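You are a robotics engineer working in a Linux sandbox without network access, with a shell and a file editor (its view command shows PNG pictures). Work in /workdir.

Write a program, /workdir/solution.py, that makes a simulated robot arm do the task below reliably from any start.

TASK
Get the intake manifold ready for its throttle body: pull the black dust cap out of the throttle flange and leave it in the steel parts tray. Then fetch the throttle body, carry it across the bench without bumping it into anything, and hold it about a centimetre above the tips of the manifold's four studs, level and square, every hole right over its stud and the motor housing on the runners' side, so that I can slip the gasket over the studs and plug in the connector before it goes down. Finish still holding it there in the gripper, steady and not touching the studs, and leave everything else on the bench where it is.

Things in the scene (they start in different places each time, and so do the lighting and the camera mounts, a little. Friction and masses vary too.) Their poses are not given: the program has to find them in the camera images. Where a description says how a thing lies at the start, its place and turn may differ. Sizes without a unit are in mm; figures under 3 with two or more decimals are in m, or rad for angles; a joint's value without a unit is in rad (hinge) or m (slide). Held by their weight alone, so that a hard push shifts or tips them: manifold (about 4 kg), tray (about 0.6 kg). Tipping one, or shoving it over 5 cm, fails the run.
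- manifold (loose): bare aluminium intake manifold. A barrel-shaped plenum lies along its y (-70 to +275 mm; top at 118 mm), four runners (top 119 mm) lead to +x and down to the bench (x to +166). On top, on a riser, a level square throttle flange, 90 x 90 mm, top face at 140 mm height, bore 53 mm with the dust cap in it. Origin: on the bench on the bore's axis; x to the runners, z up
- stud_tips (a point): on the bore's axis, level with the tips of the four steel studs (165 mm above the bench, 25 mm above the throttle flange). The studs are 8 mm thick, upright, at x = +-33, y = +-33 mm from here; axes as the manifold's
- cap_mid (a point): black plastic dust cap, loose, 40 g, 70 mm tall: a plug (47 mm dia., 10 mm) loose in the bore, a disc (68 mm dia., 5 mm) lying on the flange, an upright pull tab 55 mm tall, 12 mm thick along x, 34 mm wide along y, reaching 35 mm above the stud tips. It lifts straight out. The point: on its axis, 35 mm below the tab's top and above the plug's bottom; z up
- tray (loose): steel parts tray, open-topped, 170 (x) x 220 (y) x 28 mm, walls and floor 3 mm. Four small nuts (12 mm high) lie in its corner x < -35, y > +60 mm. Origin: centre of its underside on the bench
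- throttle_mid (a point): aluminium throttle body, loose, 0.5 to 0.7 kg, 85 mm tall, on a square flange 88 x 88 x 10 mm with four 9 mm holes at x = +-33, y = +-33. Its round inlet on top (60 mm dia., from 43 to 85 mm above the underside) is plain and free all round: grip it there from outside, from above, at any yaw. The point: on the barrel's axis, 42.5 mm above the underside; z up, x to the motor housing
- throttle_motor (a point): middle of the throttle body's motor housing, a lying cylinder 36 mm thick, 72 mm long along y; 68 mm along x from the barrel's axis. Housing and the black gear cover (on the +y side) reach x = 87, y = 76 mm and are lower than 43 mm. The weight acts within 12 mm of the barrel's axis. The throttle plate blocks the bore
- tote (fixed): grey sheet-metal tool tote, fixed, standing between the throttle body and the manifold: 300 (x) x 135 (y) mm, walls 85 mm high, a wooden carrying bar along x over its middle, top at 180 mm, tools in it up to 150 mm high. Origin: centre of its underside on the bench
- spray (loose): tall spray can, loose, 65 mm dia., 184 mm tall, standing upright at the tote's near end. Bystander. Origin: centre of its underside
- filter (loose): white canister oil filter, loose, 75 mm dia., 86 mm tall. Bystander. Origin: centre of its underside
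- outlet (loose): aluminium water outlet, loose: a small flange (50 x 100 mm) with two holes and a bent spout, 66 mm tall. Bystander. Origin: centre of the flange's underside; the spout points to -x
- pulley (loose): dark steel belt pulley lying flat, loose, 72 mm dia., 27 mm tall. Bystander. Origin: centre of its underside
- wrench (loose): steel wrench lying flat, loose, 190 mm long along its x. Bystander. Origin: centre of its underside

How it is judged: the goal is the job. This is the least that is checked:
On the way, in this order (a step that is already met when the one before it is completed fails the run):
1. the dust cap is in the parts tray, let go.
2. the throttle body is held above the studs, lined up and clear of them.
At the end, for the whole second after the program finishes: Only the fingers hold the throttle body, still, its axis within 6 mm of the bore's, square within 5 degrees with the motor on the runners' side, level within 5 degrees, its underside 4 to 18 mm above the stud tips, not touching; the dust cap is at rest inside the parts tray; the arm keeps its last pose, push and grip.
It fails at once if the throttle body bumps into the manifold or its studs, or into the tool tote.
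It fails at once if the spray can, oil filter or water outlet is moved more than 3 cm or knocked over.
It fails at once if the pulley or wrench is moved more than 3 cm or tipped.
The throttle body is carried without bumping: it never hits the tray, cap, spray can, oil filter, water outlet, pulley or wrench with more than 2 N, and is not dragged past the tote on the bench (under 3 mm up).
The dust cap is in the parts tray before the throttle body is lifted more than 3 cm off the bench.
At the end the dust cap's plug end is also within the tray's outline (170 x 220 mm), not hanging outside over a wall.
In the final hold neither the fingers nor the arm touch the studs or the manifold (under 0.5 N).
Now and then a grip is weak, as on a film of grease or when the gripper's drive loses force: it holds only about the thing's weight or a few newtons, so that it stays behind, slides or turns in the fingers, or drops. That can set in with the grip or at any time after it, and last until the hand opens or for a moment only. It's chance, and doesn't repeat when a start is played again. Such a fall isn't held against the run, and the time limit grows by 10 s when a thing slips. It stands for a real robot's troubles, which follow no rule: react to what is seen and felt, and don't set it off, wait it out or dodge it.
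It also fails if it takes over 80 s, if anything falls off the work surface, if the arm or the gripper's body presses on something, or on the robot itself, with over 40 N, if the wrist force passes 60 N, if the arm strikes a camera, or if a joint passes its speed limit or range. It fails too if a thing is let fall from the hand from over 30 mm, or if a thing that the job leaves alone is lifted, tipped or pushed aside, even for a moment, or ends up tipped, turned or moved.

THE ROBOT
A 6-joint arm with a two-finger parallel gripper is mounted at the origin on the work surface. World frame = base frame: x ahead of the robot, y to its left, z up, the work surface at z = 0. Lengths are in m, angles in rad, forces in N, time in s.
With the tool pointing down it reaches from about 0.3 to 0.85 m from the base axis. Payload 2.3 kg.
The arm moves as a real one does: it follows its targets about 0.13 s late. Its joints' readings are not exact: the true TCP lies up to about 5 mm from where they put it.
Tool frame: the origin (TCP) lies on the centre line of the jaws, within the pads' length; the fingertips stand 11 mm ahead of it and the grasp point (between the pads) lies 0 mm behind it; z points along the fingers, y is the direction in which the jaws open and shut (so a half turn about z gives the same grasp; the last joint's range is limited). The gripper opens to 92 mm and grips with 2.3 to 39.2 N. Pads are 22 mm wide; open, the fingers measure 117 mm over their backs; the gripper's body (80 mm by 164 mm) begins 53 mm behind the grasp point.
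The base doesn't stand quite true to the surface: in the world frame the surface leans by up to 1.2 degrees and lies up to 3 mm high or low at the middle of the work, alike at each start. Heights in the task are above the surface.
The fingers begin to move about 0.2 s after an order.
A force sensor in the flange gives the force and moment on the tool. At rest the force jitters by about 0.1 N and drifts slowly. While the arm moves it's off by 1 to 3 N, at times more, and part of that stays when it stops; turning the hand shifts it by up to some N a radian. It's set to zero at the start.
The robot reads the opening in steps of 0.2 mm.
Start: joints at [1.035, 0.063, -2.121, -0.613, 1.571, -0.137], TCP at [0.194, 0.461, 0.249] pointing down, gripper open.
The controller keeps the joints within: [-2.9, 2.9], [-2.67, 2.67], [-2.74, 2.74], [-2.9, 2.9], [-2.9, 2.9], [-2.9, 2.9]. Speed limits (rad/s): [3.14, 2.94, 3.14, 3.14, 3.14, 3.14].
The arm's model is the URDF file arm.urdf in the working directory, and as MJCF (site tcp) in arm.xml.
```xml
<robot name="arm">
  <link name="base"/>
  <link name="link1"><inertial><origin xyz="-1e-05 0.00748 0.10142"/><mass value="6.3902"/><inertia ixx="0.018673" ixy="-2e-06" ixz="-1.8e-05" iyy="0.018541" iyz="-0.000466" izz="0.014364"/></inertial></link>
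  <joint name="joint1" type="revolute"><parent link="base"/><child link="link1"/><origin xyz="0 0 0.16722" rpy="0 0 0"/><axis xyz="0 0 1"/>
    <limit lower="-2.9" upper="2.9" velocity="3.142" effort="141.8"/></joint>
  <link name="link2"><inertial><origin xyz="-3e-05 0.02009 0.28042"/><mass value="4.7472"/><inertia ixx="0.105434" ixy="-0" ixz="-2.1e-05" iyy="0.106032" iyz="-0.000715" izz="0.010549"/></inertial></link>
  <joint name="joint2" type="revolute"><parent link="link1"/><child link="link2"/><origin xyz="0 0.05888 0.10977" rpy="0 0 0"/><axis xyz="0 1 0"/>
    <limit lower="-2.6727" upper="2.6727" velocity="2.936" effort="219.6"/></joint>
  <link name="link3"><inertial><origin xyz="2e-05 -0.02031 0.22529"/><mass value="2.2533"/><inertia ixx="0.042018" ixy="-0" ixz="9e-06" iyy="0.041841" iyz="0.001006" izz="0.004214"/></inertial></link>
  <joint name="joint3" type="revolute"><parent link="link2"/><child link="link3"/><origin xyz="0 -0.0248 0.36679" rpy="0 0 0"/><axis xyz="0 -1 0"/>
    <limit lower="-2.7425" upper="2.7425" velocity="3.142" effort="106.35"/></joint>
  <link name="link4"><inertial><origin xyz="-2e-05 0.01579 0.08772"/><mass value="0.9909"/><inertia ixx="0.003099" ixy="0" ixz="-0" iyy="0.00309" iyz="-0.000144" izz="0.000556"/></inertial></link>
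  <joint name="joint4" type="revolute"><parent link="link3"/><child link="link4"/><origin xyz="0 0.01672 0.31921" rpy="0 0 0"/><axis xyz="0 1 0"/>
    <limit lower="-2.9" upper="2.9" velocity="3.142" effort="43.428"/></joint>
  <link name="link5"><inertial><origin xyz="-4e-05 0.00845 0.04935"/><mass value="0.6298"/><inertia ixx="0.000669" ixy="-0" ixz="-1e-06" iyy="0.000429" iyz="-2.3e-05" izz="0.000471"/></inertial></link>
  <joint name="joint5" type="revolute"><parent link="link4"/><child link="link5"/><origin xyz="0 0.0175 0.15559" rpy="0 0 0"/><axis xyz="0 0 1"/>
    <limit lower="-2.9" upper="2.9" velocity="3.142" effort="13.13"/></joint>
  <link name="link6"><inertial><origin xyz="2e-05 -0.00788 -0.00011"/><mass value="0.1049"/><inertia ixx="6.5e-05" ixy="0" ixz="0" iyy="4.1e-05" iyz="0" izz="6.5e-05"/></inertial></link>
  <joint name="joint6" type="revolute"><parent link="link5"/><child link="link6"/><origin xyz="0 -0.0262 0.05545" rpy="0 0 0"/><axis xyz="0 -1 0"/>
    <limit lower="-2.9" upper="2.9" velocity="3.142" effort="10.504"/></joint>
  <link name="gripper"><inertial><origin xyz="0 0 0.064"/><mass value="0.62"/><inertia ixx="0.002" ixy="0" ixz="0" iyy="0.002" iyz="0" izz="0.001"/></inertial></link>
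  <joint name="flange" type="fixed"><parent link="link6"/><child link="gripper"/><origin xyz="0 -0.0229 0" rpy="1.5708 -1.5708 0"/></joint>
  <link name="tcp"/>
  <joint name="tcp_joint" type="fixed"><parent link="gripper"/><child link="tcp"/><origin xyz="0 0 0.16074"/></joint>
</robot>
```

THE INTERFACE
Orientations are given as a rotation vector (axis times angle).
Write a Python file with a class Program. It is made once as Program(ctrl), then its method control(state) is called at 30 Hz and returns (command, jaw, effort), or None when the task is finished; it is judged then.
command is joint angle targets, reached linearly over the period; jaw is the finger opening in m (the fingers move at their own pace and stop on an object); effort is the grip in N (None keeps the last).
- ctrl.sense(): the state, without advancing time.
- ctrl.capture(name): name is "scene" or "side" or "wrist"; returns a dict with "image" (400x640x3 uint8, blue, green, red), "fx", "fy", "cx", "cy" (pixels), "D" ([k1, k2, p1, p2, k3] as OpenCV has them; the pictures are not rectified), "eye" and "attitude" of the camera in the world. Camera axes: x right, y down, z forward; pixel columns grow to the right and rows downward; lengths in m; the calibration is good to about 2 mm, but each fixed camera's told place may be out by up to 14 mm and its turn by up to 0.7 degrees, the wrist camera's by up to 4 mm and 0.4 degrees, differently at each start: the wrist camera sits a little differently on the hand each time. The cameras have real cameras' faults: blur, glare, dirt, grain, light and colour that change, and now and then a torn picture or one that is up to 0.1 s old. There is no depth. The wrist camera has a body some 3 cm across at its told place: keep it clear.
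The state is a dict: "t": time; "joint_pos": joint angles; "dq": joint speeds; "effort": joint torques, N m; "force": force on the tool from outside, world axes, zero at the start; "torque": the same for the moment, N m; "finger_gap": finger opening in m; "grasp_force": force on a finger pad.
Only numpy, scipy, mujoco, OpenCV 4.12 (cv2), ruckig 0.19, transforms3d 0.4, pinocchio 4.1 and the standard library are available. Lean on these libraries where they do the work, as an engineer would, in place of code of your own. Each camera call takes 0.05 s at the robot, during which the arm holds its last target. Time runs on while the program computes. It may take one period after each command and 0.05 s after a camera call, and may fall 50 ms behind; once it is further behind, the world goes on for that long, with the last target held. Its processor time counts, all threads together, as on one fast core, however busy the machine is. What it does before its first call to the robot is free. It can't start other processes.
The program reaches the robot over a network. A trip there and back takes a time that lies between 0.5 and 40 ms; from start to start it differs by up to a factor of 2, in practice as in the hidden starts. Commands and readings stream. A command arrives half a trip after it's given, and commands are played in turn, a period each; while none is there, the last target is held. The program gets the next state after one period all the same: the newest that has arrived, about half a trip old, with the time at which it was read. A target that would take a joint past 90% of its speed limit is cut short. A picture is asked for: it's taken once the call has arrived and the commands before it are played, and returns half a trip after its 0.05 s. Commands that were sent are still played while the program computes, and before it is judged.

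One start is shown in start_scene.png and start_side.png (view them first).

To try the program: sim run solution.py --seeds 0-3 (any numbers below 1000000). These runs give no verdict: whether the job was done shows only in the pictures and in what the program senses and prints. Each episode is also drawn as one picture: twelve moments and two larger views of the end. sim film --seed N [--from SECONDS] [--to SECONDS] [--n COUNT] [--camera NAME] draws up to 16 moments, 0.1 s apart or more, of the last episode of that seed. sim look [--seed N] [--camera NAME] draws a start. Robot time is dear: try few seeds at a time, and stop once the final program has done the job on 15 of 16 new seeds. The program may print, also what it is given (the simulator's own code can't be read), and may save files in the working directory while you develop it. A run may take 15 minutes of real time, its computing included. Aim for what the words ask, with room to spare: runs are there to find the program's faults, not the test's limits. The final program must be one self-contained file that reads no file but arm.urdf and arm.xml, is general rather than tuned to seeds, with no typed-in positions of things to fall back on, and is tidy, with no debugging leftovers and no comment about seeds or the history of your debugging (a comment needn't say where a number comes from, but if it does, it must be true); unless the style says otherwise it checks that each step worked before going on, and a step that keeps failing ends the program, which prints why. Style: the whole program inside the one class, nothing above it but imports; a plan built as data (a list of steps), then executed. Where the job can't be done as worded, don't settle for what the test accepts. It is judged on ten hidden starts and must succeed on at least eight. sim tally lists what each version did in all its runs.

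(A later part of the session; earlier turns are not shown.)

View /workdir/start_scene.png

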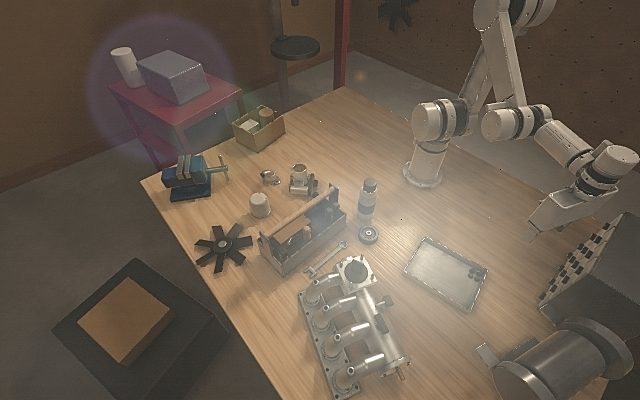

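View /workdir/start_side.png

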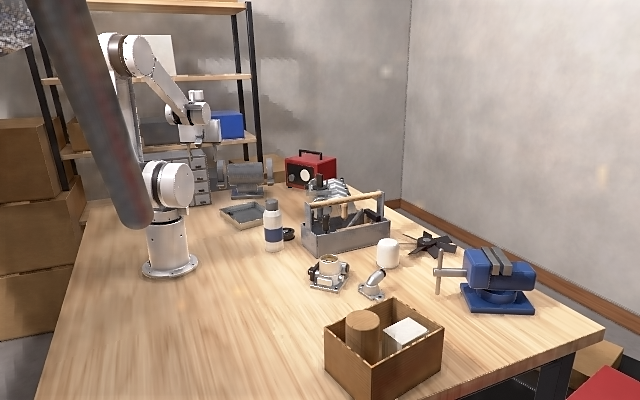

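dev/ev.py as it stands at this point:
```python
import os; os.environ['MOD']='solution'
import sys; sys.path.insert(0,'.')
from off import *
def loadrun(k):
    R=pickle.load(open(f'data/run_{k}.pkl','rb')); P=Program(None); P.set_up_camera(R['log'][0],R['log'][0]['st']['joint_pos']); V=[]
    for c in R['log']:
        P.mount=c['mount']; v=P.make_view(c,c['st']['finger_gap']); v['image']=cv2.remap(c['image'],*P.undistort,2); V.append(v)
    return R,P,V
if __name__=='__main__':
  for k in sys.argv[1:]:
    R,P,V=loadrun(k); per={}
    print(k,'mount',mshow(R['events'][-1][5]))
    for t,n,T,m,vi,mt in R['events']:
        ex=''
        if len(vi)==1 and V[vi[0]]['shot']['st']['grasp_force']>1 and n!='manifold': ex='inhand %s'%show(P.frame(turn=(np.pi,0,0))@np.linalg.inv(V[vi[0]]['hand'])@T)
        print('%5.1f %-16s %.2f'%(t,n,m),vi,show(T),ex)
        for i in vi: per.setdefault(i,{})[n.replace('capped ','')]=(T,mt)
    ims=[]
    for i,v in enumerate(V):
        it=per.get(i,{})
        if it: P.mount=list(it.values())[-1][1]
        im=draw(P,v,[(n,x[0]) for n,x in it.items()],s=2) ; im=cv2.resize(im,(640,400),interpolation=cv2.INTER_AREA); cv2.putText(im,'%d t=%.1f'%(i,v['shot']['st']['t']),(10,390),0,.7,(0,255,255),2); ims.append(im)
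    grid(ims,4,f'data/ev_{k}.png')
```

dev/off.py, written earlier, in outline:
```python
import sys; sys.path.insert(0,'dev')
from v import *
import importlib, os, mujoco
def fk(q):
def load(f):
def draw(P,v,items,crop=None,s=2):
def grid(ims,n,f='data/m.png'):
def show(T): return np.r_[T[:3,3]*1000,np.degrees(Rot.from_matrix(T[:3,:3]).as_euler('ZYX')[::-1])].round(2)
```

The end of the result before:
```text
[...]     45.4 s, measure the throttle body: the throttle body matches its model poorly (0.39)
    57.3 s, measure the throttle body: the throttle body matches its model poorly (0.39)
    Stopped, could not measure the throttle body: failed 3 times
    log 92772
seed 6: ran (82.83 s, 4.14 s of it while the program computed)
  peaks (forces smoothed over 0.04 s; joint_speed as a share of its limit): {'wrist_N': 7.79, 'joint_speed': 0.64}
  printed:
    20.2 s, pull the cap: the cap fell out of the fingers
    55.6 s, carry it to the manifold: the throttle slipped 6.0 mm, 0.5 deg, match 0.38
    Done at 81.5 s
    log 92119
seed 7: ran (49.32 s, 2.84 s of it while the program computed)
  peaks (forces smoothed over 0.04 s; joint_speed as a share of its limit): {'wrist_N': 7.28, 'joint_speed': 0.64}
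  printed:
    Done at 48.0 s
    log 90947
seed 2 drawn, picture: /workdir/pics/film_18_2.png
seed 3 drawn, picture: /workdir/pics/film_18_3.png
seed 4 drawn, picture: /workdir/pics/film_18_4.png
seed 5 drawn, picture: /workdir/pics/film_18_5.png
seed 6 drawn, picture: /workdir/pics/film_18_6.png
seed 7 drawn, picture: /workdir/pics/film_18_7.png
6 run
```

```bash
cd /workdir; python dev/ev.py 93428 92772 92119 93289 90947 93612 | grep -v spray; cat > dev/tr.py <<'E'
import sys,pickle,numpy as np
sys.path.insert(0,'dev')
from off import fk
np.set_printoptions(precision=2,suppress=True,linewidth=170)
T=pickle.load(open(f'data/run_{sys.argv[1]}.pkl','rb'))['trace']
for r in T[(T[:,0]>float(sys.argv[2]))&(T[:,0]<float(sys.argv[3]))][::int(sys.argv[4])]:
    print('%.2f'%r[0],(fk(r[1:7])[:3,3]*1000).round(0),'F',r[7:10],'M',r[10:13],'gap %.1f gf %.1f'%(r[13]*1000,r[14]))
E
python dev/tr.py 93428 38 42 3; echo; python dev/tr.py 92119 18 20.4 3; echo;  python dev/tr.py 92119 49 57 5
```

View /workdir/data/ev_92772.png

View /workdir/data/ev_92119.png

```text
93428 mount [-1.08 -0.13 -0.28  0.15 -0.14 -0.03]
  6.4 capped manifold  0.46 [0, 1, 2, 3] [619.93 175.15  -3.7   -0.89   0.58 -29.19] 
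  6.4 throttle         0.52 [0, 1, 2, 3] [ 491.42 -416.53    3.64   -0.33   -0.14  -46.86] 
  6.4 tray             0.69 [0, 1, 2, 3] [326.26 314.19   2.34   0.37  -0.48 177.02] 
  6.4 tote             0.55 [0, 1, 2, 3] [601.8  -80.66  -0.43  -0.58   0.28   0.35] 
 14.3 capped manifold  0.36 [4, 5, 6] [620.36 179.23  -2.73  -0.27   0.95 -29.65] 
 14.3 cap              0.33 [4, 5, 6] [622.5  179.52 127.25   0.73  -0.68 118.23] 
 14.3 manifold         0.66 [4, 5, 6] [619.83 179.66  -4.98  -0.77   0.78 -29.52] 
 14.3 cap              0.41 [4, 5, 6] [622.22 180.   124.69   1.11  -0.11 110.91] 
 18.6 cap              0.44 [7] [622.56 179.93 123.86   1.25  -0.3  112.31] inhand [  0.17  -0.2  -57.02   0.18  -0.18  91.4 ]
 19.9 cap              0.70 [8] [622.84 179.97 196.02   1.58  -0.35 112.25] inhand [ -0.45  -0.14 -59.2    0.43  -0.2   91.34]
 23.4 cap              0.59 [9] [327.1  314.45  33.97   1.54  -0.44 120.23] inhand [ -0.6   -0.17 -59.05   1.02  -0.35  91.57]
 27.0 cap              0.70 [10] [326.89 314.14  -2.71   0.63   0.05 118.86] 
 34.1 throttle         0.66 [11, 12, 13] [ 495.14 -416.17   -1.05   -0.95    0.15  -47.02] 
 39.0 throttle         0.54 [14] [ 495.33 -416.05   -0.43   -1.      0.06  -46.99] inhand [ -0.01   0.36 -60.57  -0.03  -0.43  45.03]
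 40.2 throttle         0.35 [15] [ 495.92 -416.67   14.06    0.65   -0.36  -47.38] inhand [  0.36   0.76 -61.19   1.63  -0.83  44.65]
 47.2 throttle         0.66 [16, 17, 18] [ 492.25 -415.21   -0.93   -0.95    0.17  -47.02] 
 52.1 throttle         0.53 [19] [ 492.45 -415.22   -0.37   -1.      0.06  -46.99] inhand [  0.06   0.36 -60.66  -0.03  -0.44  45.02]
 53.3 throttle         0.53 [20] [ 492.38 -415.28   15.04   -1.      0.25  -47.03] inhand [  0.07   0.21 -60.19  -0.03  -0.26  45.01]
 55.2 throttle         0.58 [21] [ 496.38 -413.5   249.15   -1.06    0.47  -46.94] inhand [  0.     0.01 -60.17  -0.1   -0.11  45.08]
 58.4 throttle         0.54 [22] [624.38 180.14 250.14  -0.7    0.87 -29.55] inhand [  0.     0.03 -60.03  -0.02  -0.01  45.11]
 59.7 throttle         0.54 [23] [623.69 180.79 190.29  -0.87   0.77 -29.46] inhand [  0.18  -0.06 -59.84  -0.11  -0.01  45.12]
 59.7 manifold         0.58 [23] [619.67 179.61  -4.93  -0.76   0.78 -29.45] 
 60.9 throttle         0.55 [24] [622.52 180.38 170.44  -0.84   0.82 -29.4 ] inhand [  0.2   -0.16 -59.72  -0.14   0.01  45.17]
 60.9 manifold         0.61 [24] [619.72 179.52  -4.88  -0.75   0.78 -29.38] 
92772 mount [ 0.03 -1.5  -0.45 -0.25 -0.1  -0.03]
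  6.4 capped manifold  0.50 [0, 1, 2, 3] [584.69 269.75  -4.8   -0.43   0.27 -23.95] 
  6.4 throttle         0.52 [0, 1, 2, 3] [ 628.99 -187.02   -4.03   -0.44    0.21  -33.43] 
  6.4 tray             0.69 [0, 1, 2, 3] [362.63 351.76  -0.4    0.06   0.58  -0.81] 
  6.4 tote             0.70 [0, 1, 2, 3] [542.98 -13.19  -5.04  -0.14   0.66   1.36] 
 14.4 capped manifold  0.39 [4, 5, 6] [582.42 270.56  -6.34  -0.92   0.96 -23.94] 
 14.4 cap              0.31 [4, 5, 6] [584.49 271.34 123.54   1.27  -0.25 120.32] 
 14.4 manifold         0.43 [4, 5, 6] [581.71 270.89  -6.16  -1.18   1.27 -23.9 ] 
 14.4 cap              0.31 [4, 5, 6] [584.7  271.94 123.64   1.66  -0.47 124.81] 
 18.6 cap              0.53 [7] [586.14 270.85 123.51   1.49  -0.56 124.85] inhand [  0.45  -1.58 -56.3   -0.14  -0.13  90.04]
 20.0 cap              0.66 [8] [587.57 271.42 194.78   2.05  -0.54 124.76] inhand [  0.36  -1.56 -59.32   0.34  -0.07  89.95]
 23.2 cap              0.69 [9] [364.12 352.14  32.66   1.52   0.66 119.45] inhand [  0.42  -1.78 -59.89   0.26   0.92  89.37]
 26.9 cap              0.69 [10] [364.83 351.13  -3.22   1.26   0.   117.1 ] 
 33.7 throttle         0.39 [11, 12, 13] [ 628.8  -186.23  -18.65   -1.34   -1.85  -31.58] 
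 39.5 throttle         0.50 [14, 15, 16] [ 627.97 -185.54   -2.92   -0.47    0.15  -33.38] 
 45.4 throttle         0.39 [17, 18, 19] [ 628.79 -186.7   -18.51   -1.63   -1.82  -31.53] 
 51.3 throttle         0.50 [20, 21, 22] [ 628.27 -185.69   -2.95   -0.44   -0.04  -33.48] 
 57.3 throttle         0.39 [23, 24, 25] [ 628.75 -186.67  -18.08   -1.63   -1.72  -31.43] 
 63.0 throttle         0.50 [26, 27, 28] [ 628.1  -185.6    -2.88   -0.46    0.02  -33.44] 
92119 mount [-2.13  2.52  1.04  0.23  0.07  0.04]
  6.5 capped manifold  0.54 [0, 1, 2, 3] [565.82 265.55  -1.66  -0.79   1.16 -21.15] 
  6.5 throttle         0.63 [0, 1, 2, 3] [ 374.17 -294.56    5.3    -0.23    0.47  -15.22] 
  6.5 tray             0.71 [0, 1, 2, 3] [400.47 227.05   6.6   -0.1    0.64  13.52] 
  6.5 tote             0.50 [0, 1, 2, 3] [531.62  12.57   2.78   0.4    0.11   1.08] 
 14.8 capped manifold  0.40 [4, 5, 6] [566.23 266.28  -5.62  -0.74   0.98 -21.3 ] 
 14.8 cap              0.39 [4, 5, 6] [568.9  266.12 124.21   0.96  -0.74 143.74] 
 14.8 manifold         0.66 [4, 5, 6] [565.56 266.67  -2.32  -0.9    0.98 -21.11] 
 14.8 cap              0.41 [4, 5, 6] [567.97 267.5  127.48   1.29  -0.39 128.37] 
 19.3 cap              0.56 [7] [567.96 267.26 126.86   1.31   0.05 126.41] inhand [ -0.26  -0.1  -56.84   0.04   0.37  88.03]
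 26.4 cap              0.47 [8, 9, 10] [567.17 267.28 127.39   1.28  -0.31 124.7 ] 
 30.3 cap              0.56 [11] [567.3  267.12 126.55   1.42  -0.42 127.  ] inhand [ -0.08  -0.16 -57.04   0.18  -0.08  92.3 ]
 31.7 cap              0.65 [12] [568.12 267.28 199.     1.71  -0.71 126.25] inhand [ -0.47  -0.17 -58.89   0.37  -0.37  91.55]
 34.7 cap              0.60 [13] [401.52 227.48  35.53   1.06  -0.39 135.66] inhand [ -0.49  -0.08 -58.91   0.32  -0.26  92.21]
 38.4 cap              0.62 [14] [400.4  227.23  -0.88   1.14  -0.41 134.79] 
 45.0 throttle         0.64 [15, 16, 17] [ 374.34 -294.09    3.07   -0.53    0.84  -15.09] 
 49.5 throttle         0.62 [18] [ 374.87 -294.25    3.53   -0.59    0.49  -15.03] inhand [  0.27   0.49 -60.72   0.22  -0.54  45.04]
 50.6 throttle         0.61 [19] [ 374.54 -294.18   18.13   -0.53    0.58  -15.09] inhand [  0.19   0.5  -60.78   0.26  -0.52  45.03]
 52.5 throttle         0.59 [20] [ 379.38 -291.61  248.56   -0.5     0.83  -15.04] inhand [  0.11   0.32 -60.56   0.25  -0.32  45.05]
 55.6 throttle         0.38 [21] [569.56 269.63 244.11  -0.94   1.29 -21.52] inhand [ -1.36  -0.12 -66.34   0.21   0.02  44.65]
 68.0 throttle         0.66 [22, 23, 24] [ 375.08 -295.86    3.11   -0.52    0.86  -14.95] 
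 72.9 throttle         0.63 [25] [ 375.61 -295.96    3.56   -0.56    0.55  -14.91] inhand [  0.1    0.49 -60.79   0.25  -0.47  45.03]
 74.0 throttle         0.63 [26] [ 375.21 -295.84   18.07   -0.54    0.61  -14.95] inhand [  0.06   0.47 -60.88   0.25  -0.49  45.04]
 75.9 throttle         0.58 [27] [ 380.04 -293.2   248.36   -0.49    0.82  -14.91] inhand [ -0.03   0.36 -60.71   0.25  -0.34  45.03]
 79.0 throttle         0.57 [28] [570.75 268.89 249.46  -0.8    0.89 -21.27] inhand [ -0.34   0.46 -61.02   0.35  -0.39  44.87]
 80.3 throttle         0.54 [29] [570.5  268.45 192.23  -0.92   0.67 -21.07] inhand [ -0.18   0.71 -61.42   0.33  -0.69  44.89]
 80.3 manifold         0.59 [29] [565.55 266.71  -2.3   -0.9    0.98 -21.03] 
 81.5 throttle         0.57 [30] [569.01 267.98 173.18  -0.95   1.1  -20.95] inhand [ -0.1    0.59 -61.08   0.33  -0.6   44.97]
 81.5 manifold         0.63 [30] [565.63 266.6   -2.3   -0.9    0.98 -21.  ] 
93289 mount [-0.85  2.98  1.4   0.19  0.03  0.02]
  6.5 capped manifold  0.50 [0, 1, 2, 3] [596.29 166.1   -8.08  -0.47   0.8  -29.28] 
  6.5 throttle         0.61 [0, 1, 2, 3] [ 540.11 -330.02   -3.14   -0.07   -0.82 -161.25] 
  6.5 tray             0.73 [0, 1, 2, 3] [367.45 331.47  -0.48  -0.44  -0.12   4.77] 
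  6.5 tote             0.58 [0, 1, 2, 3] [ 542.15 -101.74   -3.9    -0.05    0.45   -0.89] 
 14.9 capped manifold  0.42 [4, 5, 6] [595.39 167.47 -13.56  -0.04   0.63 -29.69] 
 14.9 cap              0.45 [4, 5, 6] [596.78 166.25 116.26   0.17  -0.62 138.18] 
 14.9 manifold         0.66 [4, 5, 6] [593.65 165.76  -8.11  -0.94   0.86 -29.39] 
 14.9 cap              0.43 [4, 5, 6] [595.94 166.26 121.65   1.23  -0.36 124.54] 
 19.2 cap              0.53 [7] [595.82 166.04 120.84   1.26  -0.37 125.6 ] inhand [ -0.36  -0.1  -57.09   0.06  -0.02  91.04]
 20.6 cap              0.69 [8] [596.57 166.13 192.64   1.62  -0.8  126.21] inhand [ -0.67  -0.05 -59.49   0.34  -0.39  91.67]
 23.9 cap              0.65 [9] [368.25 331.86  29.22   1.17  -0.3  121.13] inhand [ -0.71  -0.01 -59.59   0.35  -0.41  92.8 ]
 27.5 cap              0.73 [10] [367.46 331.53  -8.2    1.1   -0.19 119.32] 
 34.5 throttle         0.68 [11, 12, 13] [ 539.04 -328.73   -5.05   -0.25   -1.13 -161.37] 
 39.1 throttle         0.59 [14] [ 539.34 -329.38   -5.11    0.13   -1.17 -161.26] inhand [   0.43   -0.15  -61.3     0.12    0.1  -134.89]
 40.2 throttle         0.60 [15] [ 540.24 -329.22    9.54    0.29   -0.41 -161.31] inhand [   1.27    0.37  -61.43    0.3     0.87 -134.93]
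 42.2 throttle         0.58 [16] [ 544.67 -327.32  247.99    0.22   -0.88 -161.24] inhand [   0.87   -0.07  -61.31    0.3     0.44 -134.88]
 45.2 throttle         0.57 [17] [598.54 167.63 249.04  -0.87   1.18 -29.45] inhand [   1.23    0.22  -61.13    0.34    0.76 -134.9 ]
 46.5 throttle         0.55 [18] [598.14 167.53 187.33  -0.85   0.83 -29.37] inhand [   1.26    0.18  -61.04    0.41    0.75 -134.9 ]
 46.5 manifold         0.72 [18] [593.67 165.58  -8.13  -0.94   0.86 -29.32] 
 47.8 throttle         0.56 [19] [596.95 167.16 166.92  -0.96   0.97 -29.29] inhand [   1.27    0.22  -61.14    0.41    0.81 -134.89]
 47.8 manifold         0.69 [19] [593.73 165.46  -8.07  -0.93   0.87 -29.3 ] 
 48.4 throttle         0.56 [20] [597.39 166.35 167.39  -0.97   0.85 -29.31] inhand [   1.21    0.22  -61.12    0.37    0.77 -134.88]
 48.4 manifold         0.71 [20] [593.81 165.59  -8.05  -0.93   0.87 -29.3 ] 
90947 mount [ 0.73  2.38  0.97  0.28 -0.12 -0.04]
  6.4 capped manifold  0.52 [0, 1, 2, 3] [602.08 176.16  -2.6   -0.59   1.42 -25.07] 
  6.4 throttle         0.66 [0, 1, 2, 3] [ 558.23 -406.92    2.55    0.71   -0.26  148.32] 
  6.4 tray             0.76 [0, 1, 2, 3] [362.55 341.32   1.     0.05   0.76   0.32] 
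  6.4 tote             0.49 [0, 1, 2, 3] [ 564.81 -120.64    1.36   -0.53    0.38    0.21] 
 14.4 capped manifold  0.51 [4, 5, 6] [603.67 177.96  -7.14  -0.18   1.   -25.42] 
 14.4 cap              0.62 [4, 5, 6] [605.78 177.18 122.5    0.48   0.9   13.41] 
 14.4 manifold         0.68 [4, 5, 6] [602.81 176.34  -4.18  -0.76   0.89 -25.3 ] 
 14.4 cap              0.47 [4, 5, 6] [605.49 176.88 125.49   0.2    1.15  24.22] 
 17.7 cap              0.53 [7] [605.29 177.46 124.65   0.4    1.29  23.98] inhand [ -0.51  -0.03 -56.99   0.21   0.16  89.74]
 19.1 cap              0.67 [8] [605.98 178.22 196.94   0.58   1.74  23.62] inhand [ -1.18  -0.12 -59.03   0.38   0.54  89.39]
 22.9 cap              0.59 [9] [363.22 341.7   33.53   1.71  -1.13 122.42] inhand [ -1.34   0.03 -59.06   1.08  -0.26  91.81]
 26.6 cap              0.71 [10] [362.85 341.5   -2.87   1.35   0.41 118.55] 
 33.7 throttle         0.69 [11, 12, 13] [ 559.61 -406.73   -0.79    0.37   -0.71  148.  ] 
 38.5 throttle         0.56 [14] [ 559.23 -407.45   -0.32    0.85   -0.74  148.18] inhand [   0.43   -0.12  -60.64   -0.01    0.05 -134.81]
 39.6 throttle         0.56 [15] [ 559.58 -407.67   14.87    0.87   -0.62  148.21] inhand [   0.57   -0.02  -60.49    0.01    0.17 -134.77]
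 41.6 throttle         0.66 [16] [ 564.28 -406.07  248.22    0.93   -0.34  148.22] inhand [   0.78    0.17  -61.14    0.09    0.52 -134.78]
 45.5 throttle         0.58 [17] [607.78 177.52 248.85  -0.7    0.83 -25.39] inhand [   0.63    0.07  -61.23    0.12    0.45 -134.85]
 46.7 throttle         0.57 [18] [606.71 177.52 191.31  -0.97   0.93 -25.14] inhand [   0.48    0.36  -61.16   -0.11    0.5  -134.7 ]
 46.7 manifold         0.66 [18] [602.98 176.22  -4.17  -0.76   0.89 -25.22] 
 48.0 throttle         0.59 [19] [606.17 177.36 171.17  -0.76   0.91 -25.22] inhand [   0.49    0.33  -61.09   -0.11    0.45 -134.71]
 48.0 manifold         0.68 [19] [603.06 176.17  -4.11  -0.75   0.9  -25.2 ] 
93612 mount [-1.54  2.44  1.04  0.16  0.2   0.07]
  6.4 capped manifold  0.45 [0, 1, 2, 3] [614.91 104.95  -2.1   -0.43   1.38 -15.06] 
  6.4 throttle         0.56 [0, 1, 2, 3] [ 543.04 -353.26    0.68    0.03   -0.03   29.29] 
  6.4 tray             0.65 [0, 1, 2, 3] [480.67 328.89  -0.63  -0.72   0.04   5.63] 
  6.4 tote             0.69 [0, 1, 2, 3] [ 616.5  -149.52   -0.23   -0.17    0.46    2.4 ] 
 14.3 capped manifold  0.51 [4, 5, 6] [615.91 106.26  -6.71   0.05   0.84 -15.53] 
 14.3 cap              0.46 [4, 5, 6] [617.85 105.43 123.02   0.35  -0.74 135.63] 
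 14.3 manifold         0.66 [4, 5, 6] [614.84 105.19  -3.15  -0.57   0.97 -15.32] 
 14.3 cap              0.47 [4, 5, 6] [617.28 105.57 126.49   0.74  -0.83 152.47] 
 19.0 cap              0.57 [7] [616.87 104.79 125.97   0.91  -1.07 152.09] inhand [ -1.08   0.04 -56.75   0.17  -0.28  89.6 ]
 20.4 cap              0.67 [8] [617.64 104.58 198.36   1.6   -1.47 152.39] inhand [ -1.19   0.18 -58.62   0.82  -0.6   89.95]
 23.6 cap              0.55 [9] [481.58 329.08  31.74   1.53  -0.15 120.65] inhand [ -1.4    0.1  -59.02   1.35  -0.47  90.59]
 27.2 cap              0.71 [10] [480.78 328.93  -2.59   1.54  -0.11 124.38] 
 34.2 throttle         0.70 [11, 12, 13] [ 542.98 -353.56   -0.02   -0.12    0.49   29.1 ] 
 38.9 throttle         0.62 [14] [ 543.37 -353.49    0.56   -0.1     0.53   28.88] inhand [  0.94   0.36 -60.62  -0.36  -0.57  44.78]
 40.1 throttle         0.61 [15] [ 543.45 -353.56   15.44   -0.07    0.61   28.91] inhand [  0.9    0.31 -60.6   -0.34  -0.48  44.82]
 42.0 throttle         0.63 [16] [ 547.76 -351.98  248.94   -0.      0.73   28.92] inhand [  0.91   0.27 -60.38  -0.34  -0.39  44.82]
 44.7 throttle         0.58 [17] [619.32 106.41 249.45  -0.53   1.04 -15.22] inhand [  0.64   0.21 -60.7   -0.29  -0.29  44.93]
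 46.0 throttle         0.59 [18] [619.15 106.23 192.29  -0.56   0.79 -15.39] inhand [  0.76   0.3  -60.62  -0.29  -0.43  44.84]
 46.0 manifold         0.65 [18] [614.74 105.12  -3.15  -0.56   0.97 -15.32] 
 47.2 throttle         0.57 [19] [617.81 106.23 172.23  -0.59   1.   -15.27] inhand [  0.79   0.27 -60.5   -0.28  -0.42  44.85]
 47.2 manifold         0.64 [19] [614.87 105.4   -3.17  -0.57   0.98 -15.31] 
38.02 [ 496. -416.   60.] F [-2.52  0.37  0.33] M [-0.03 -0.02  0.  ] gap 78.0 gf 0.0
38.12 [ 496. -416.   60.] F [-2.43  0.56 -0.45] M [-0.03 -0.04 -0.  ] gap 78.0 gf 0.0
38.22 [ 496. -416.   60.] F [-2.68  0.2  -0.11] M [-0.02 -0.03  0.  ] gap 78.0 gf 0.0
38.32 [ 496. -416.   60.] F [-2.68  0.42  0.03] M [-0.03 -0.02  0.01] gap 77.0 gf 0.0
38.42 [ 496. -416.   60.] F [-2.49  0.34 -0.09] M [-0.03 -0.   -0.01] gap 66.9 gf 0.0
38.52 [ 496. -416.   60.] F [-2.5  -0.3  -1.41] M [-0.16 -0.05 -0.  ] gap 59.5 gf 39.0
38.62 [ 496. -416.   60.] F [-2.48 -0.02 -0.97] M [-0.1  -0.   -0.01] gap 59.5 gf 39.0
38.72 [ 496. -416.   60.] F [-2.47 -0.2  -1.04] M [-0.12 -0.04  0.  ] gap 59.5 gf 34.5
38.82 [ 496. -416.   60.] F [-4.12  1.65  0.87] M [ 0.16  0.23 -0.  ] gap 59.5 gf 34.4
38.92 [ 496. -416.   60.] F [-3.97  1.83  1.41] M [ 0.18  0.22 -0.01] gap 59.5 gf 34.4
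39.08 [ 496. -416.   60.] F [-4.15  1.88  1.74] M [ 0.21  0.21 -0.01] gap 59.5 gf 34.4
39.17 [ 496. -416.   60.] F [-4.21  1.97  1.85] M [0.23 0.22 0.  ] gap 59.5 gf 34.4
39.27 [ 496. -416.   60.] F [-3.19  1.12 -0.34] M [0.05 0.01 0.  ] gap 59.5 gf 34.4
39.38 [ 496. -415.   61.] F [-1.56 -0.19 -3.27] M [-0.05 -0.21 -0.01] gap 59.5 gf 34.4
39.48 [ 496. -415.   64.] F [-2.43  0.33 -4.37] M [-0.02 -0.12 -0.01] gap 59.5 gf 34.4
39.58 [ 496. -416.   70.] F [-3.73  0.13 -3.91] M [0.01 0.06 0.  ] gap 59.5 gf 34.4
39.67 [ 496. -416.   74.] F [-3.05  0.15 -3.76] M [0.02 0.07 0.  ] gap 59.5 gf 34.4
39.77 [ 496. -416.   75.] F [-3.33  0.45 -3.35] M [0.01 0.06 0.01] gap 59.5 gf 34.4
39.88 [ 496. -416.   75.] F [-3.69  0.92 -2.27] M [0.06 0.08 0.  ] gap 59.5 gf 34.4
39.98 [ 496. -416.   75.] F [-3.88  1.01 -2.1 ] M [ 0.07  0.07 -0.01] gap 59.5 gf 34.4
40.08 [ 496. -416.   75.] F [-3.97  1.09 -1.87] M [0.07 0.07 0.02] gap 59.5 gf 34.4
40.24 [ 496. -416.   75.] F [-4.07  1.05 -1.64] M [0.08 0.07 0.  ] gap 59.5 gf 34.4
40.34 [ 496. -416.   75.] F [-4.01  0.98 -0.7 ] M [0.04 0.05 0.  ] gap 59.5 gf 34.4
40.44 [ 496. -415.   76.] F [-2.15  0.55 -3.7 ] M [-0.07 -0.23 -0.  ] gap 59.5 gf 34.4
40.54 [ 495. -415.   81.] F [-2.66  0.41 -3.96] M [-0.02 -0.22  0.  ] gap 59.3 gf 34.4
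40.64 [ 496. -415.   93.] F [-2.74  1.28 -4.13] M [-0.01  0.06 -0.  ] gap 58.3 gf 34.2
40.74 [ 497. -415.  111.] F [-2.13  0.59  0.05] M [-0.03 -0.03 -0.01] gap 32.0 gf 0.0
40.84 [ 498. -415.  133.] F [-2.23 -0.02 -0.79] M [-0.03 -0.02  0.  ] gap 7.2 gf 0.0
40.94 [ 498. -416.  157.] F [-2.28  0.43 -1.19] M [-0.02 -0.03 -0.01] gap 0.8 gf 0.0
41.04 [ 499. -416.  183.] F [-3.32 -0.5  -0.13] M [-0.02 -0.02  0.01] gap 0.4 gf 0.0
41.14 [ 500. -416.  204.] F [-2.52  1.   -0.1 ] M [-0.01 -0.03 -0.  ] gap 0.4 gf 0.0
41.24 [ 500. -416.  219.] F [-2.73  0.49  0.33] M [-0.03 -0.05 -0.02] gap 0.4 gf 0.0
41.34 [ 500. -416.  229.] F [-2.57  0.16 -0.16] M [-0.02 -0.04  0.02] gap 0.4 gf 0.0
41.44 [ 500. -415.  232.] F [-2.79  0.11 -0.2 ] M [-0.02 -0.04  0.01] gap 0.4 gf 0.0
41.54 [ 499. -415.  232.] F [-1.69 -0.25 -0.57] M [-0.01 -0.03  0.01] gap 0.4 gf 0.0
41.64 [ 499. -415.  231.] F [-2.4   0.22 -0.57] M [-0.01 -0.03 -0.01] gap 0.4 gf 0.0
41.74 [ 499. -415.  231.] F [-2.59  0.38 -0.53] M [-0.02 -0.03 -0.01] gap 7.6 gf 0.0
41.84 [ 499. -415.  231.] F [-2.66  0.1  -0.46] M [-0.01 -0.04  0.  ] gap 19.9 gf 0.0
41.94 [ 499. -415.  231.] F [-2.69  0.31 -0.58] M [-0.02 -0.03  0.  ] gap 33.0 gf 0.0

18.03 [569. 268. 183.] F [ 0.55 -0.83 -0.08] M [-0.02 -0.03  0.02] gap 40.0 gf 0.0
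18.13 [569. 268. 183.] F [ 0.58 -0.91 -0.11] M [-0.02 -0.02  0.02] gap 40.0 gf 0.0
18.23 [569. 268. 184.] F [ 0.56 -0.59  0.18] M [-0.01 -0.03  0.02] gap 40.0 gf 0.0
18.33 [569. 268. 184.] F [ 0.57 -0.91  0.12] M [-0.03 -0.03  0.02] gap 40.0 gf 0.0
18.43 [569. 268. 184.] F [ 0.58 -0.75  0.08] M [-0.03 -0.03  0.01] gap 40.0 gf 0.0
18.53 [569. 268. 184.] F [ 0.58 -0.66  0.21] M [-0.03 -0.04  0.02] gap 32.8 gf 0.0
18.63 [569. 268. 184.] F [ 0.51 -0.86  0.19] M [-0.02 -0.02 -0.  ] gap 20.5 gf 0.0
18.73 [569. 268. 184.] F [ 0.36 -0.57  1.72] M [0.   0.02 0.01] gap 11.9 gf 20.0
18.83 [569. 268. 184.] F [ 0.76 -1.09  0.98] M [-0.1  -0.09  0.03] gap 11.9 gf 20.0
18.93 [569. 268. 184.] F [ 0.57 -1.34 -0.05] M [-0.05 -0.04  0.03] gap 12.1 gf 2.8
19.03 [569. 268. 184.] F [ 0.55 -1.04  0.13] M [-0.06 -0.05  0.03] gap 12.1 gf 2.7
19.13 [569. 268. 184.] F [ 0.71 -1.18  0.21] M [-0.05 -0.06  0.02] gap 12.1 gf 2.7
19.30 [569. 268. 184.] F [ 0.74 -1.08  0.09] M [-0.05 -0.06  0.01] gap 12.1 gf 2.7
19.40 [569. 268. 184.] F [ 0.5  -1.09  0.1 ] M [-0.05 -0.05  0.03] gap 12.1 gf 2.7
19.50 [569. 268. 184.] F [ 0.62 -0.6  -0.67] M [-0.02 -0.05  0.02] gap 12.1 gf 2.7
19.60 [568. 268. 187.] F [ 1.03 -1.62 -0.4 ] M [-0.03 -0.04  0.03] gap 12.1 gf 2.7
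19.70 [569. 268. 197.] F [ 0.78 -1.01 -0.13] M [-0.02 -0.04  0.01] gap 12.1 gf 2.7
19.80 [570. 268. 212.] F [ 1.45 -0.98 -0.92] M [-0.01 -0.04  0.02] gap 3.8 gf 0.0
19.90 [570. 268. 228.] F [ 1.32 -0.98 -0.45] M [-0.02 -0.07  0.05] gap 0.4 gf 0.0
20.00 [571. 269. 243.] F [ 0.93 -0.18  1.41] M [-0.02 -0.01  0.02] gap 0.4 gf 0.0
20.10 [572. 269. 254.] F [ 1.1  -1.21  0.29] M [-0.   -0.04  0.02] gap 0.4 gf 0.0
20.20 [572. 269. 259.] F [ 1.09 -0.95  0.82] M [-0.04 -0.04  0.04] gap 0.4 gf 0.0
20.30 [571. 269. 259.] F [ 0.6  -1.48  0.18] M [-0.05 -0.02  0.02] gap 0.4 gf 0.0

49.03 [ 376. -294.   64.] F [-0.13 -4.29  1.77] M [ 0.11 -0.04  0.2 ] gap 59.5 gf 39.0
49.20 [ 376. -294.   64.] F [-0.86 -3.7   3.44] M [0.23 0.11 0.2 ] gap 59.5 gf 39.0
49.37 [ 376. -294.   64.] F [-1.12 -3.31  4.4 ] M [0.27 0.18 0.2 ] gap 59.5 gf 39.0
49.60 [ 376. -294.   64.] F [-1.36 -3.34  4.49] M [0.25 0.19 0.21] gap 59.5 gf 39.0
49.77 [ 375. -293.   64.] F [-0.04 -5.91 -4.84] M [-0.23 -0.16  0.18] gap 59.5 gf 39.0
49.93 [ 374. -293.   70.] F [ 0.32 -6.42 -6.9 ] M [-0.2   0.02  0.21] gap 59.5 gf 39.0
50.10 [ 375. -293.   77.] F [-0.3  -5.04 -6.52] M [-0.15  0.05  0.18] gap 59.5 gf 39.0
50.27 [ 375. -294.   79.] F [ 0.17 -5.05 -7.3 ] M [-0.16  0.02  0.19] gap 59.5 gf 39.0
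50.43 [ 375. -294.   79.] F [ 0.32 -5.07 -7.25] M [-0.18  0.01  0.18] gap 59.5 gf 39.0
50.67 [ 376. -294.   79.] F [ 0.18 -5.43 -7.22] M [-0.17  0.03  0.19] gap 59.5 gf 39.0
50.83 [ 375. -293.   79.] F [ 0.32 -5.49 -7.33] M [-0.16  0.02  0.18] gap 59.5 gf 39.0
51.00 [ 375. -292.   89.] F [-0.22 -5.49 -8.17] M [-0.17  0.01  0.19] gap 59.5 gf 39.0
51.17 [ 376. -292.  113.] F [-0.29 -4.3  -7.64] M [-0.18  0.02  0.19] gap 59.5 gf 39.0
51.33 [ 377. -292.  151.] F [ 0.23 -5.48 -7.49] M [-0.17  0.    0.18] gap 59.5 gf 39.0
51.50 [ 378. -292.  201.] F [-0.37 -5.45 -7.63] M [-0.19  0.02  0.22] gap 59.5 gf 39.0
51.67 [ 380. -293.  250.] F [ 0.58 -5.76 -5.93] M [-0.17  0.05  0.2 ] gap 59.5 gf 39.0
51.83 [ 381. -292.  284.] F [ 0.42 -5.98 -5.08] M [-0.17  0.05  0.22] gap 59.5 gf 39.0
52.00 [ 381. -292.  304.] F [-0.08 -5.45 -6.38] M [-0.17  0.03  0.2 ] gap 59.5 gf 39.0
52.17 [ 381. -292.  310.] F [ 1.13 -5.87 -7.13] M [-0.19 -0.02  0.2 ] gap 59.5 gf 39.0
52.33 [ 380. -291.  309.] F [ 0.38 -6.07 -7.01] M [-0.19  0.02  0.21] gap 59.5 gf 39.0
52.56 [ 381. -291.  310.] F [ 0.38 -5.87 -6.72] M [-0.18  0.02  0.21] gap 59.5 gf 39.0
52.73 [ 381. -291.  310.] F [-0.   -5.88 -6.7 ] M [-0.22  0.05  0.2 ] gap 59.5 gf 39.0
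52.89 [ 384. -284.  310.] F [-0.75 -6.12 -5.96] M [-0.3   0.09  0.2 ] gap 59.5 gf 39.0
53.06 [ 391. -261.  310.] F [ 0.25 -6.91 -6.96] M [-0.27  0.08  0.21] gap 59.5 gf 39.0
53.23 [ 403. -226.  310.] F [ 0.57 -7.25 -6.63] M [-0.26  0.1   0.21] gap 59.5 gf 39.0
53.39 [ 419. -179.  311.] F [ 0.1  -6.25 -6.  ] M [-0.18  0.07  0.19] gap 59.5 gf 39.0
53.56 [ 436. -129.  310.] F [-1.03 -5.26 -5.02] M [-0.16  0.09  0.2 ] gap 59.5 gf 39.0
53.73 [452. -78. 310.] F [-0.8  -6.47 -6.01] M [-0.18  0.05  0.2 ] gap 59.5 gf 39.0
53.89 [469. -29. 310.] F [-0.8  -5.49 -6.65] M [-0.16  0.08  0.2 ] gap 59.5 gf 39.0
54.06 [486.  21. 310.] F [-1.4  -5.87 -6.01] M [-0.19  0.06  0.21] gap 59.5 gf 39.0
54.23 [503.  71. 310.] F [-0.24 -5.35 -7.15] M [-0.16  0.05  0.2 ] gap 59.5 gf 39.0
54.39 [520. 121. 310.] F [ 0.54 -5.21 -6.81] M [-0.18  0.03  0.21] gap 59.5 gf 39.0
54.56 [537. 171. 310.] F [-0.53 -5.68 -6.14] M [-0.15  0.05  0.2 ] gap 59.5 gf 39.0
54.73 [553. 216. 309.] F [-0.93 -6.44 -6.57] M [-0.09  0.03  0.23] gap 59.5 gf 39.0
54.89 [563. 247. 309.] F [-1.49 -4.79 -5.27] M [-0.09  0.04  0.24] gap 59.5 gf 39.0
55.06 [570. 265. 309.] F [-0.87 -5.77 -6.15] M [-0.09  0.02  0.23] gap 59.5 gf 39.0
55.23 [572. 269. 310.] F [-0.07 -6.5  -7.26] M [-0.18 -0.02  0.24] gap 59.5 gf 39.0
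55.39 [572. 269. 310.] F [ 0.18 -6.81 -7.23] M [-0.23 -0.    0.23] gap 59.5 gf 39.0
55.62 [572. 269. 310.] F [-0.14 -6.87 -7.41] M [-0.23  0.    0.24] gap 59.5 gf 39.0
55.79 [572. 269. 310.] F [-0.29 -6.55 -7.11] M [-0.22  0.01  0.24] gap 59.5 gf 39.0
55.96 [571. 267. 310.] F [-0.2  -4.36 -5.94] M [-0.05  0.04  0.19] gap 59.5 gf 39.0
56.12 [565. 250. 309.] F [ 0.05 -4.9  -5.83] M [-0.09  0.02  0.2 ] gap 59.5 gf 39.0
56.29 [555. 220. 310.] F [ 0.55 -5.68 -5.58] M [-0.09  0.    0.21] gap 59.5 gf 39.0
56.46 [541. 177. 310.] F [ 0.14 -5.03 -5.51] M [-0.09  0.01  0.17] gap 59.5 gf 39.0
56.62 [523. 127. 310.] F [ 0.32 -5.26 -5.71] M [-0.19  0.06  0.19] gap 59.5 gf 39.0
56.79 [506.  77. 310.] F [ 0.67 -4.71 -6.11] M [-0.17  0.07  0.18] gap 59.5 gf 39.0
56.96 [489.  27. 310.] F [-0.98 -6.14 -5.88] M [-0.19  0.07  0.21] gap 59.5 gf 39.0
```

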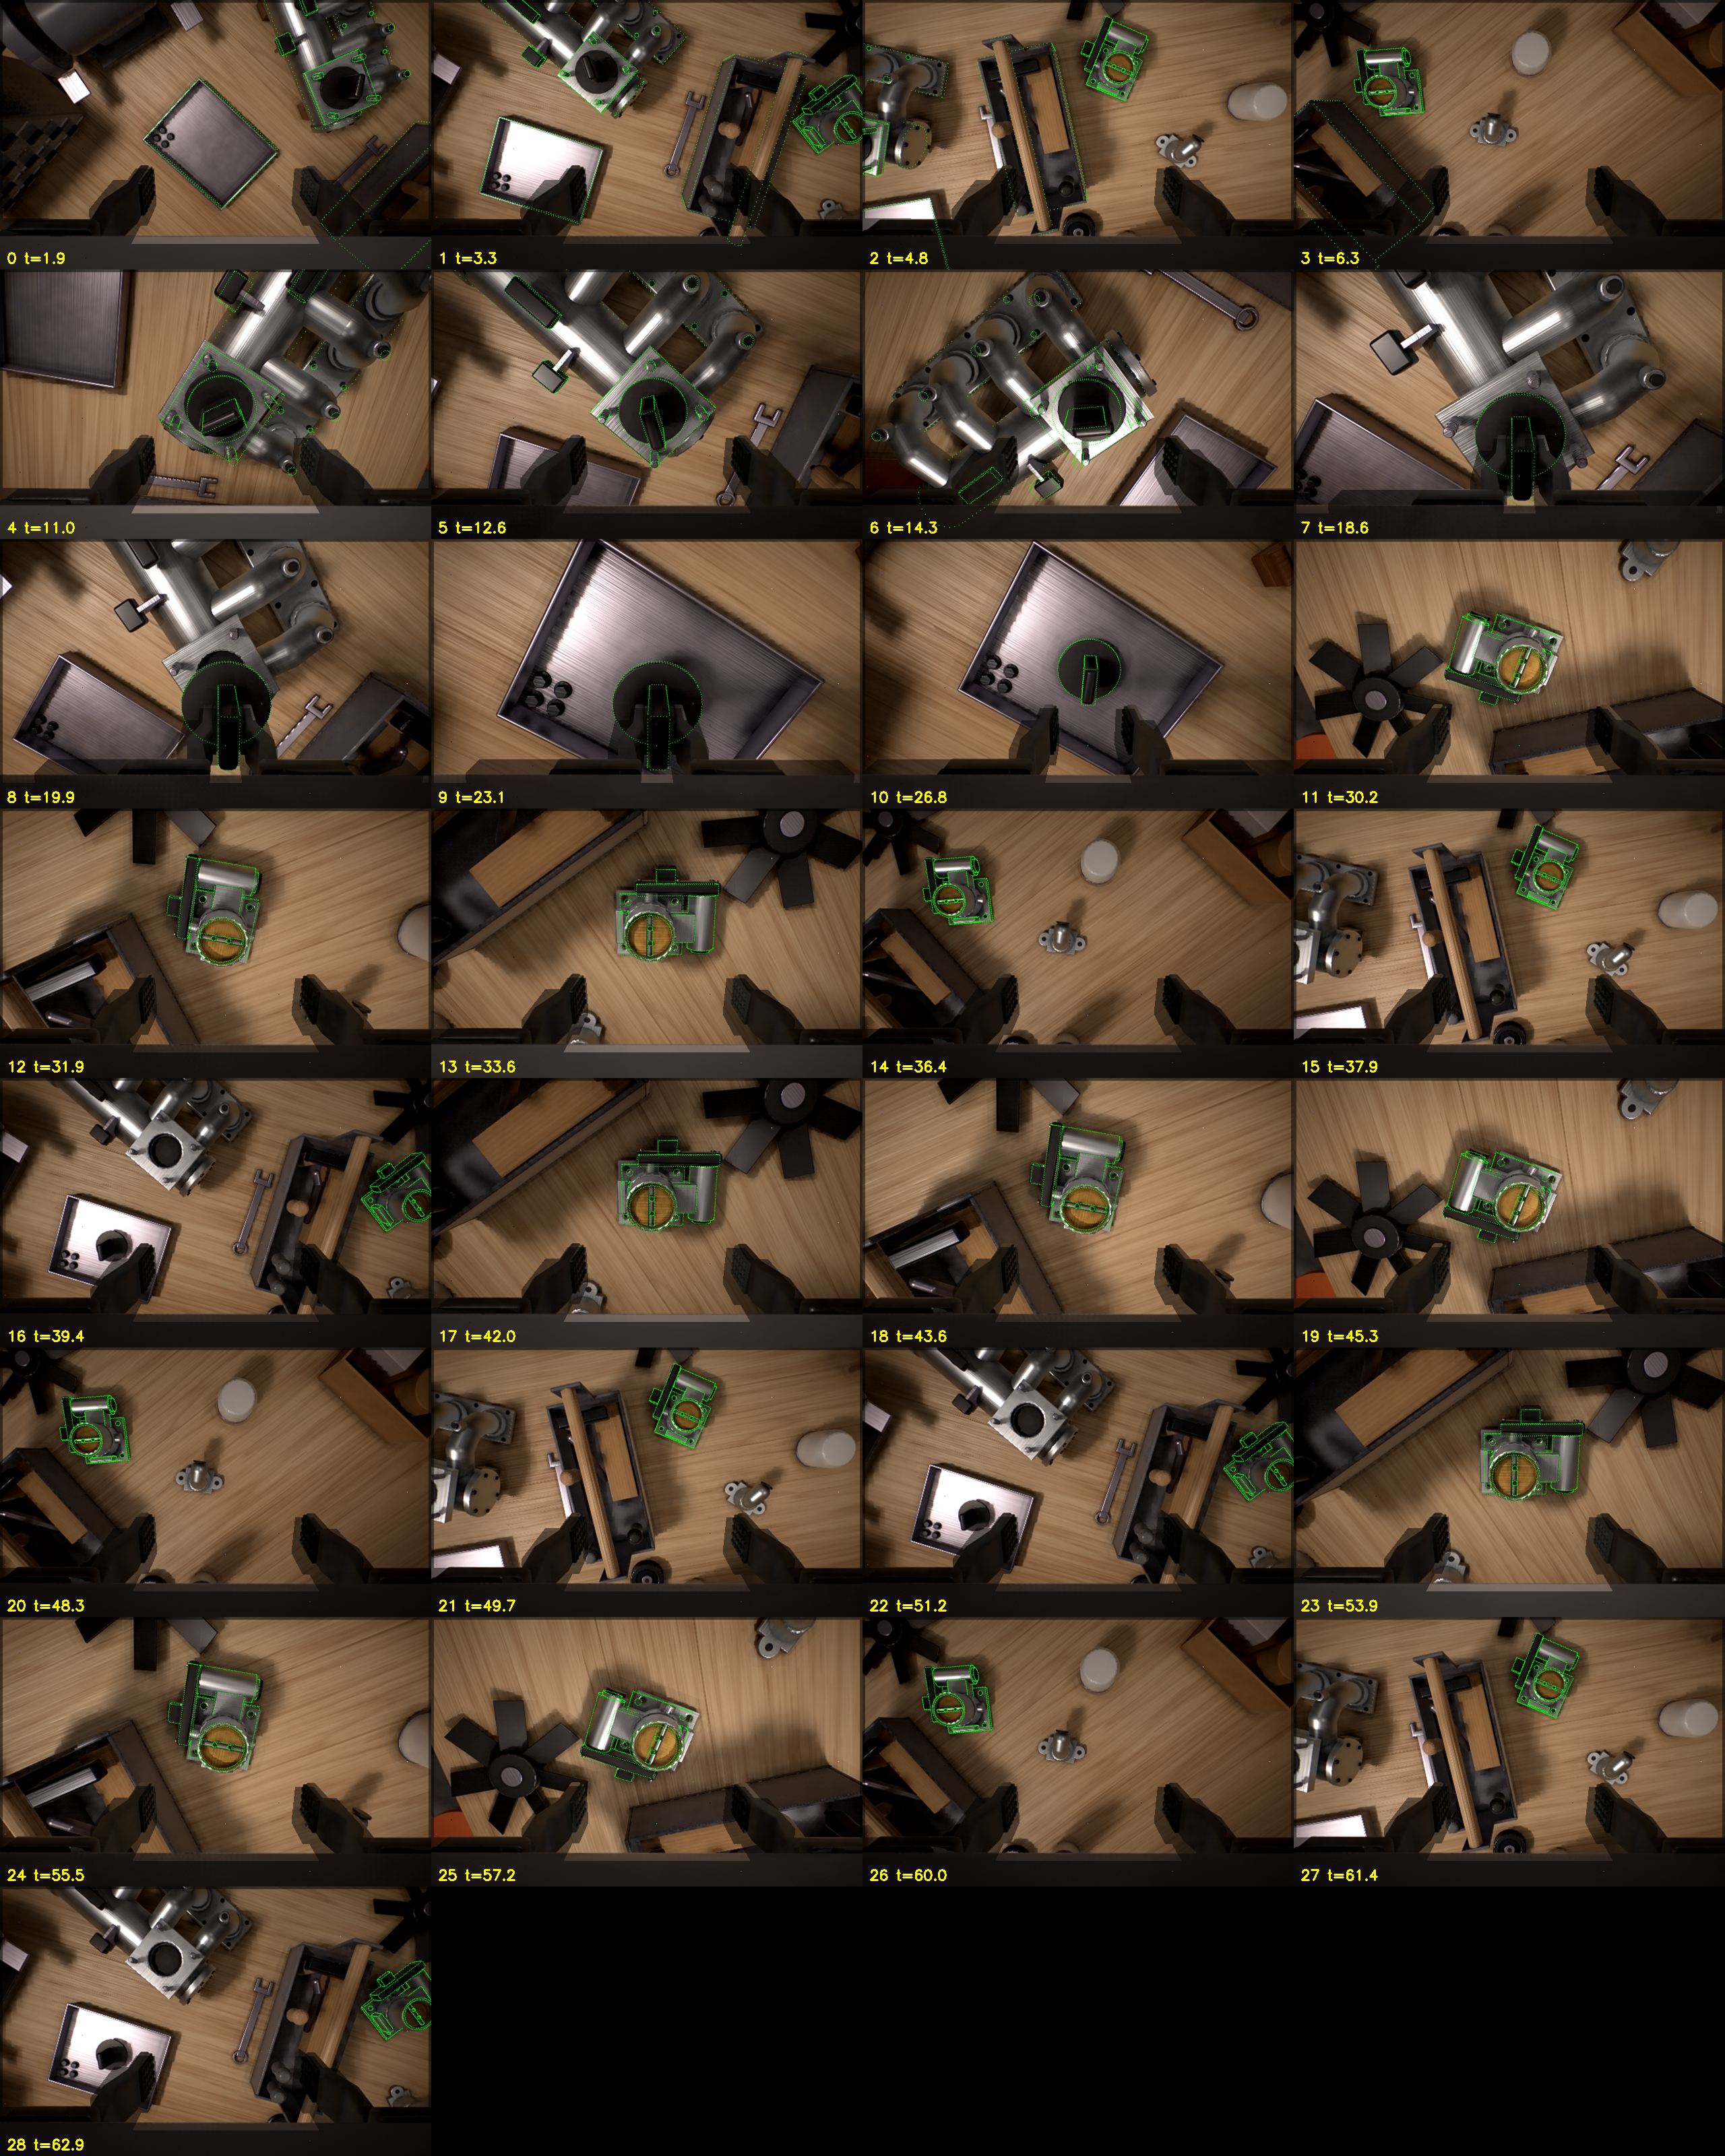

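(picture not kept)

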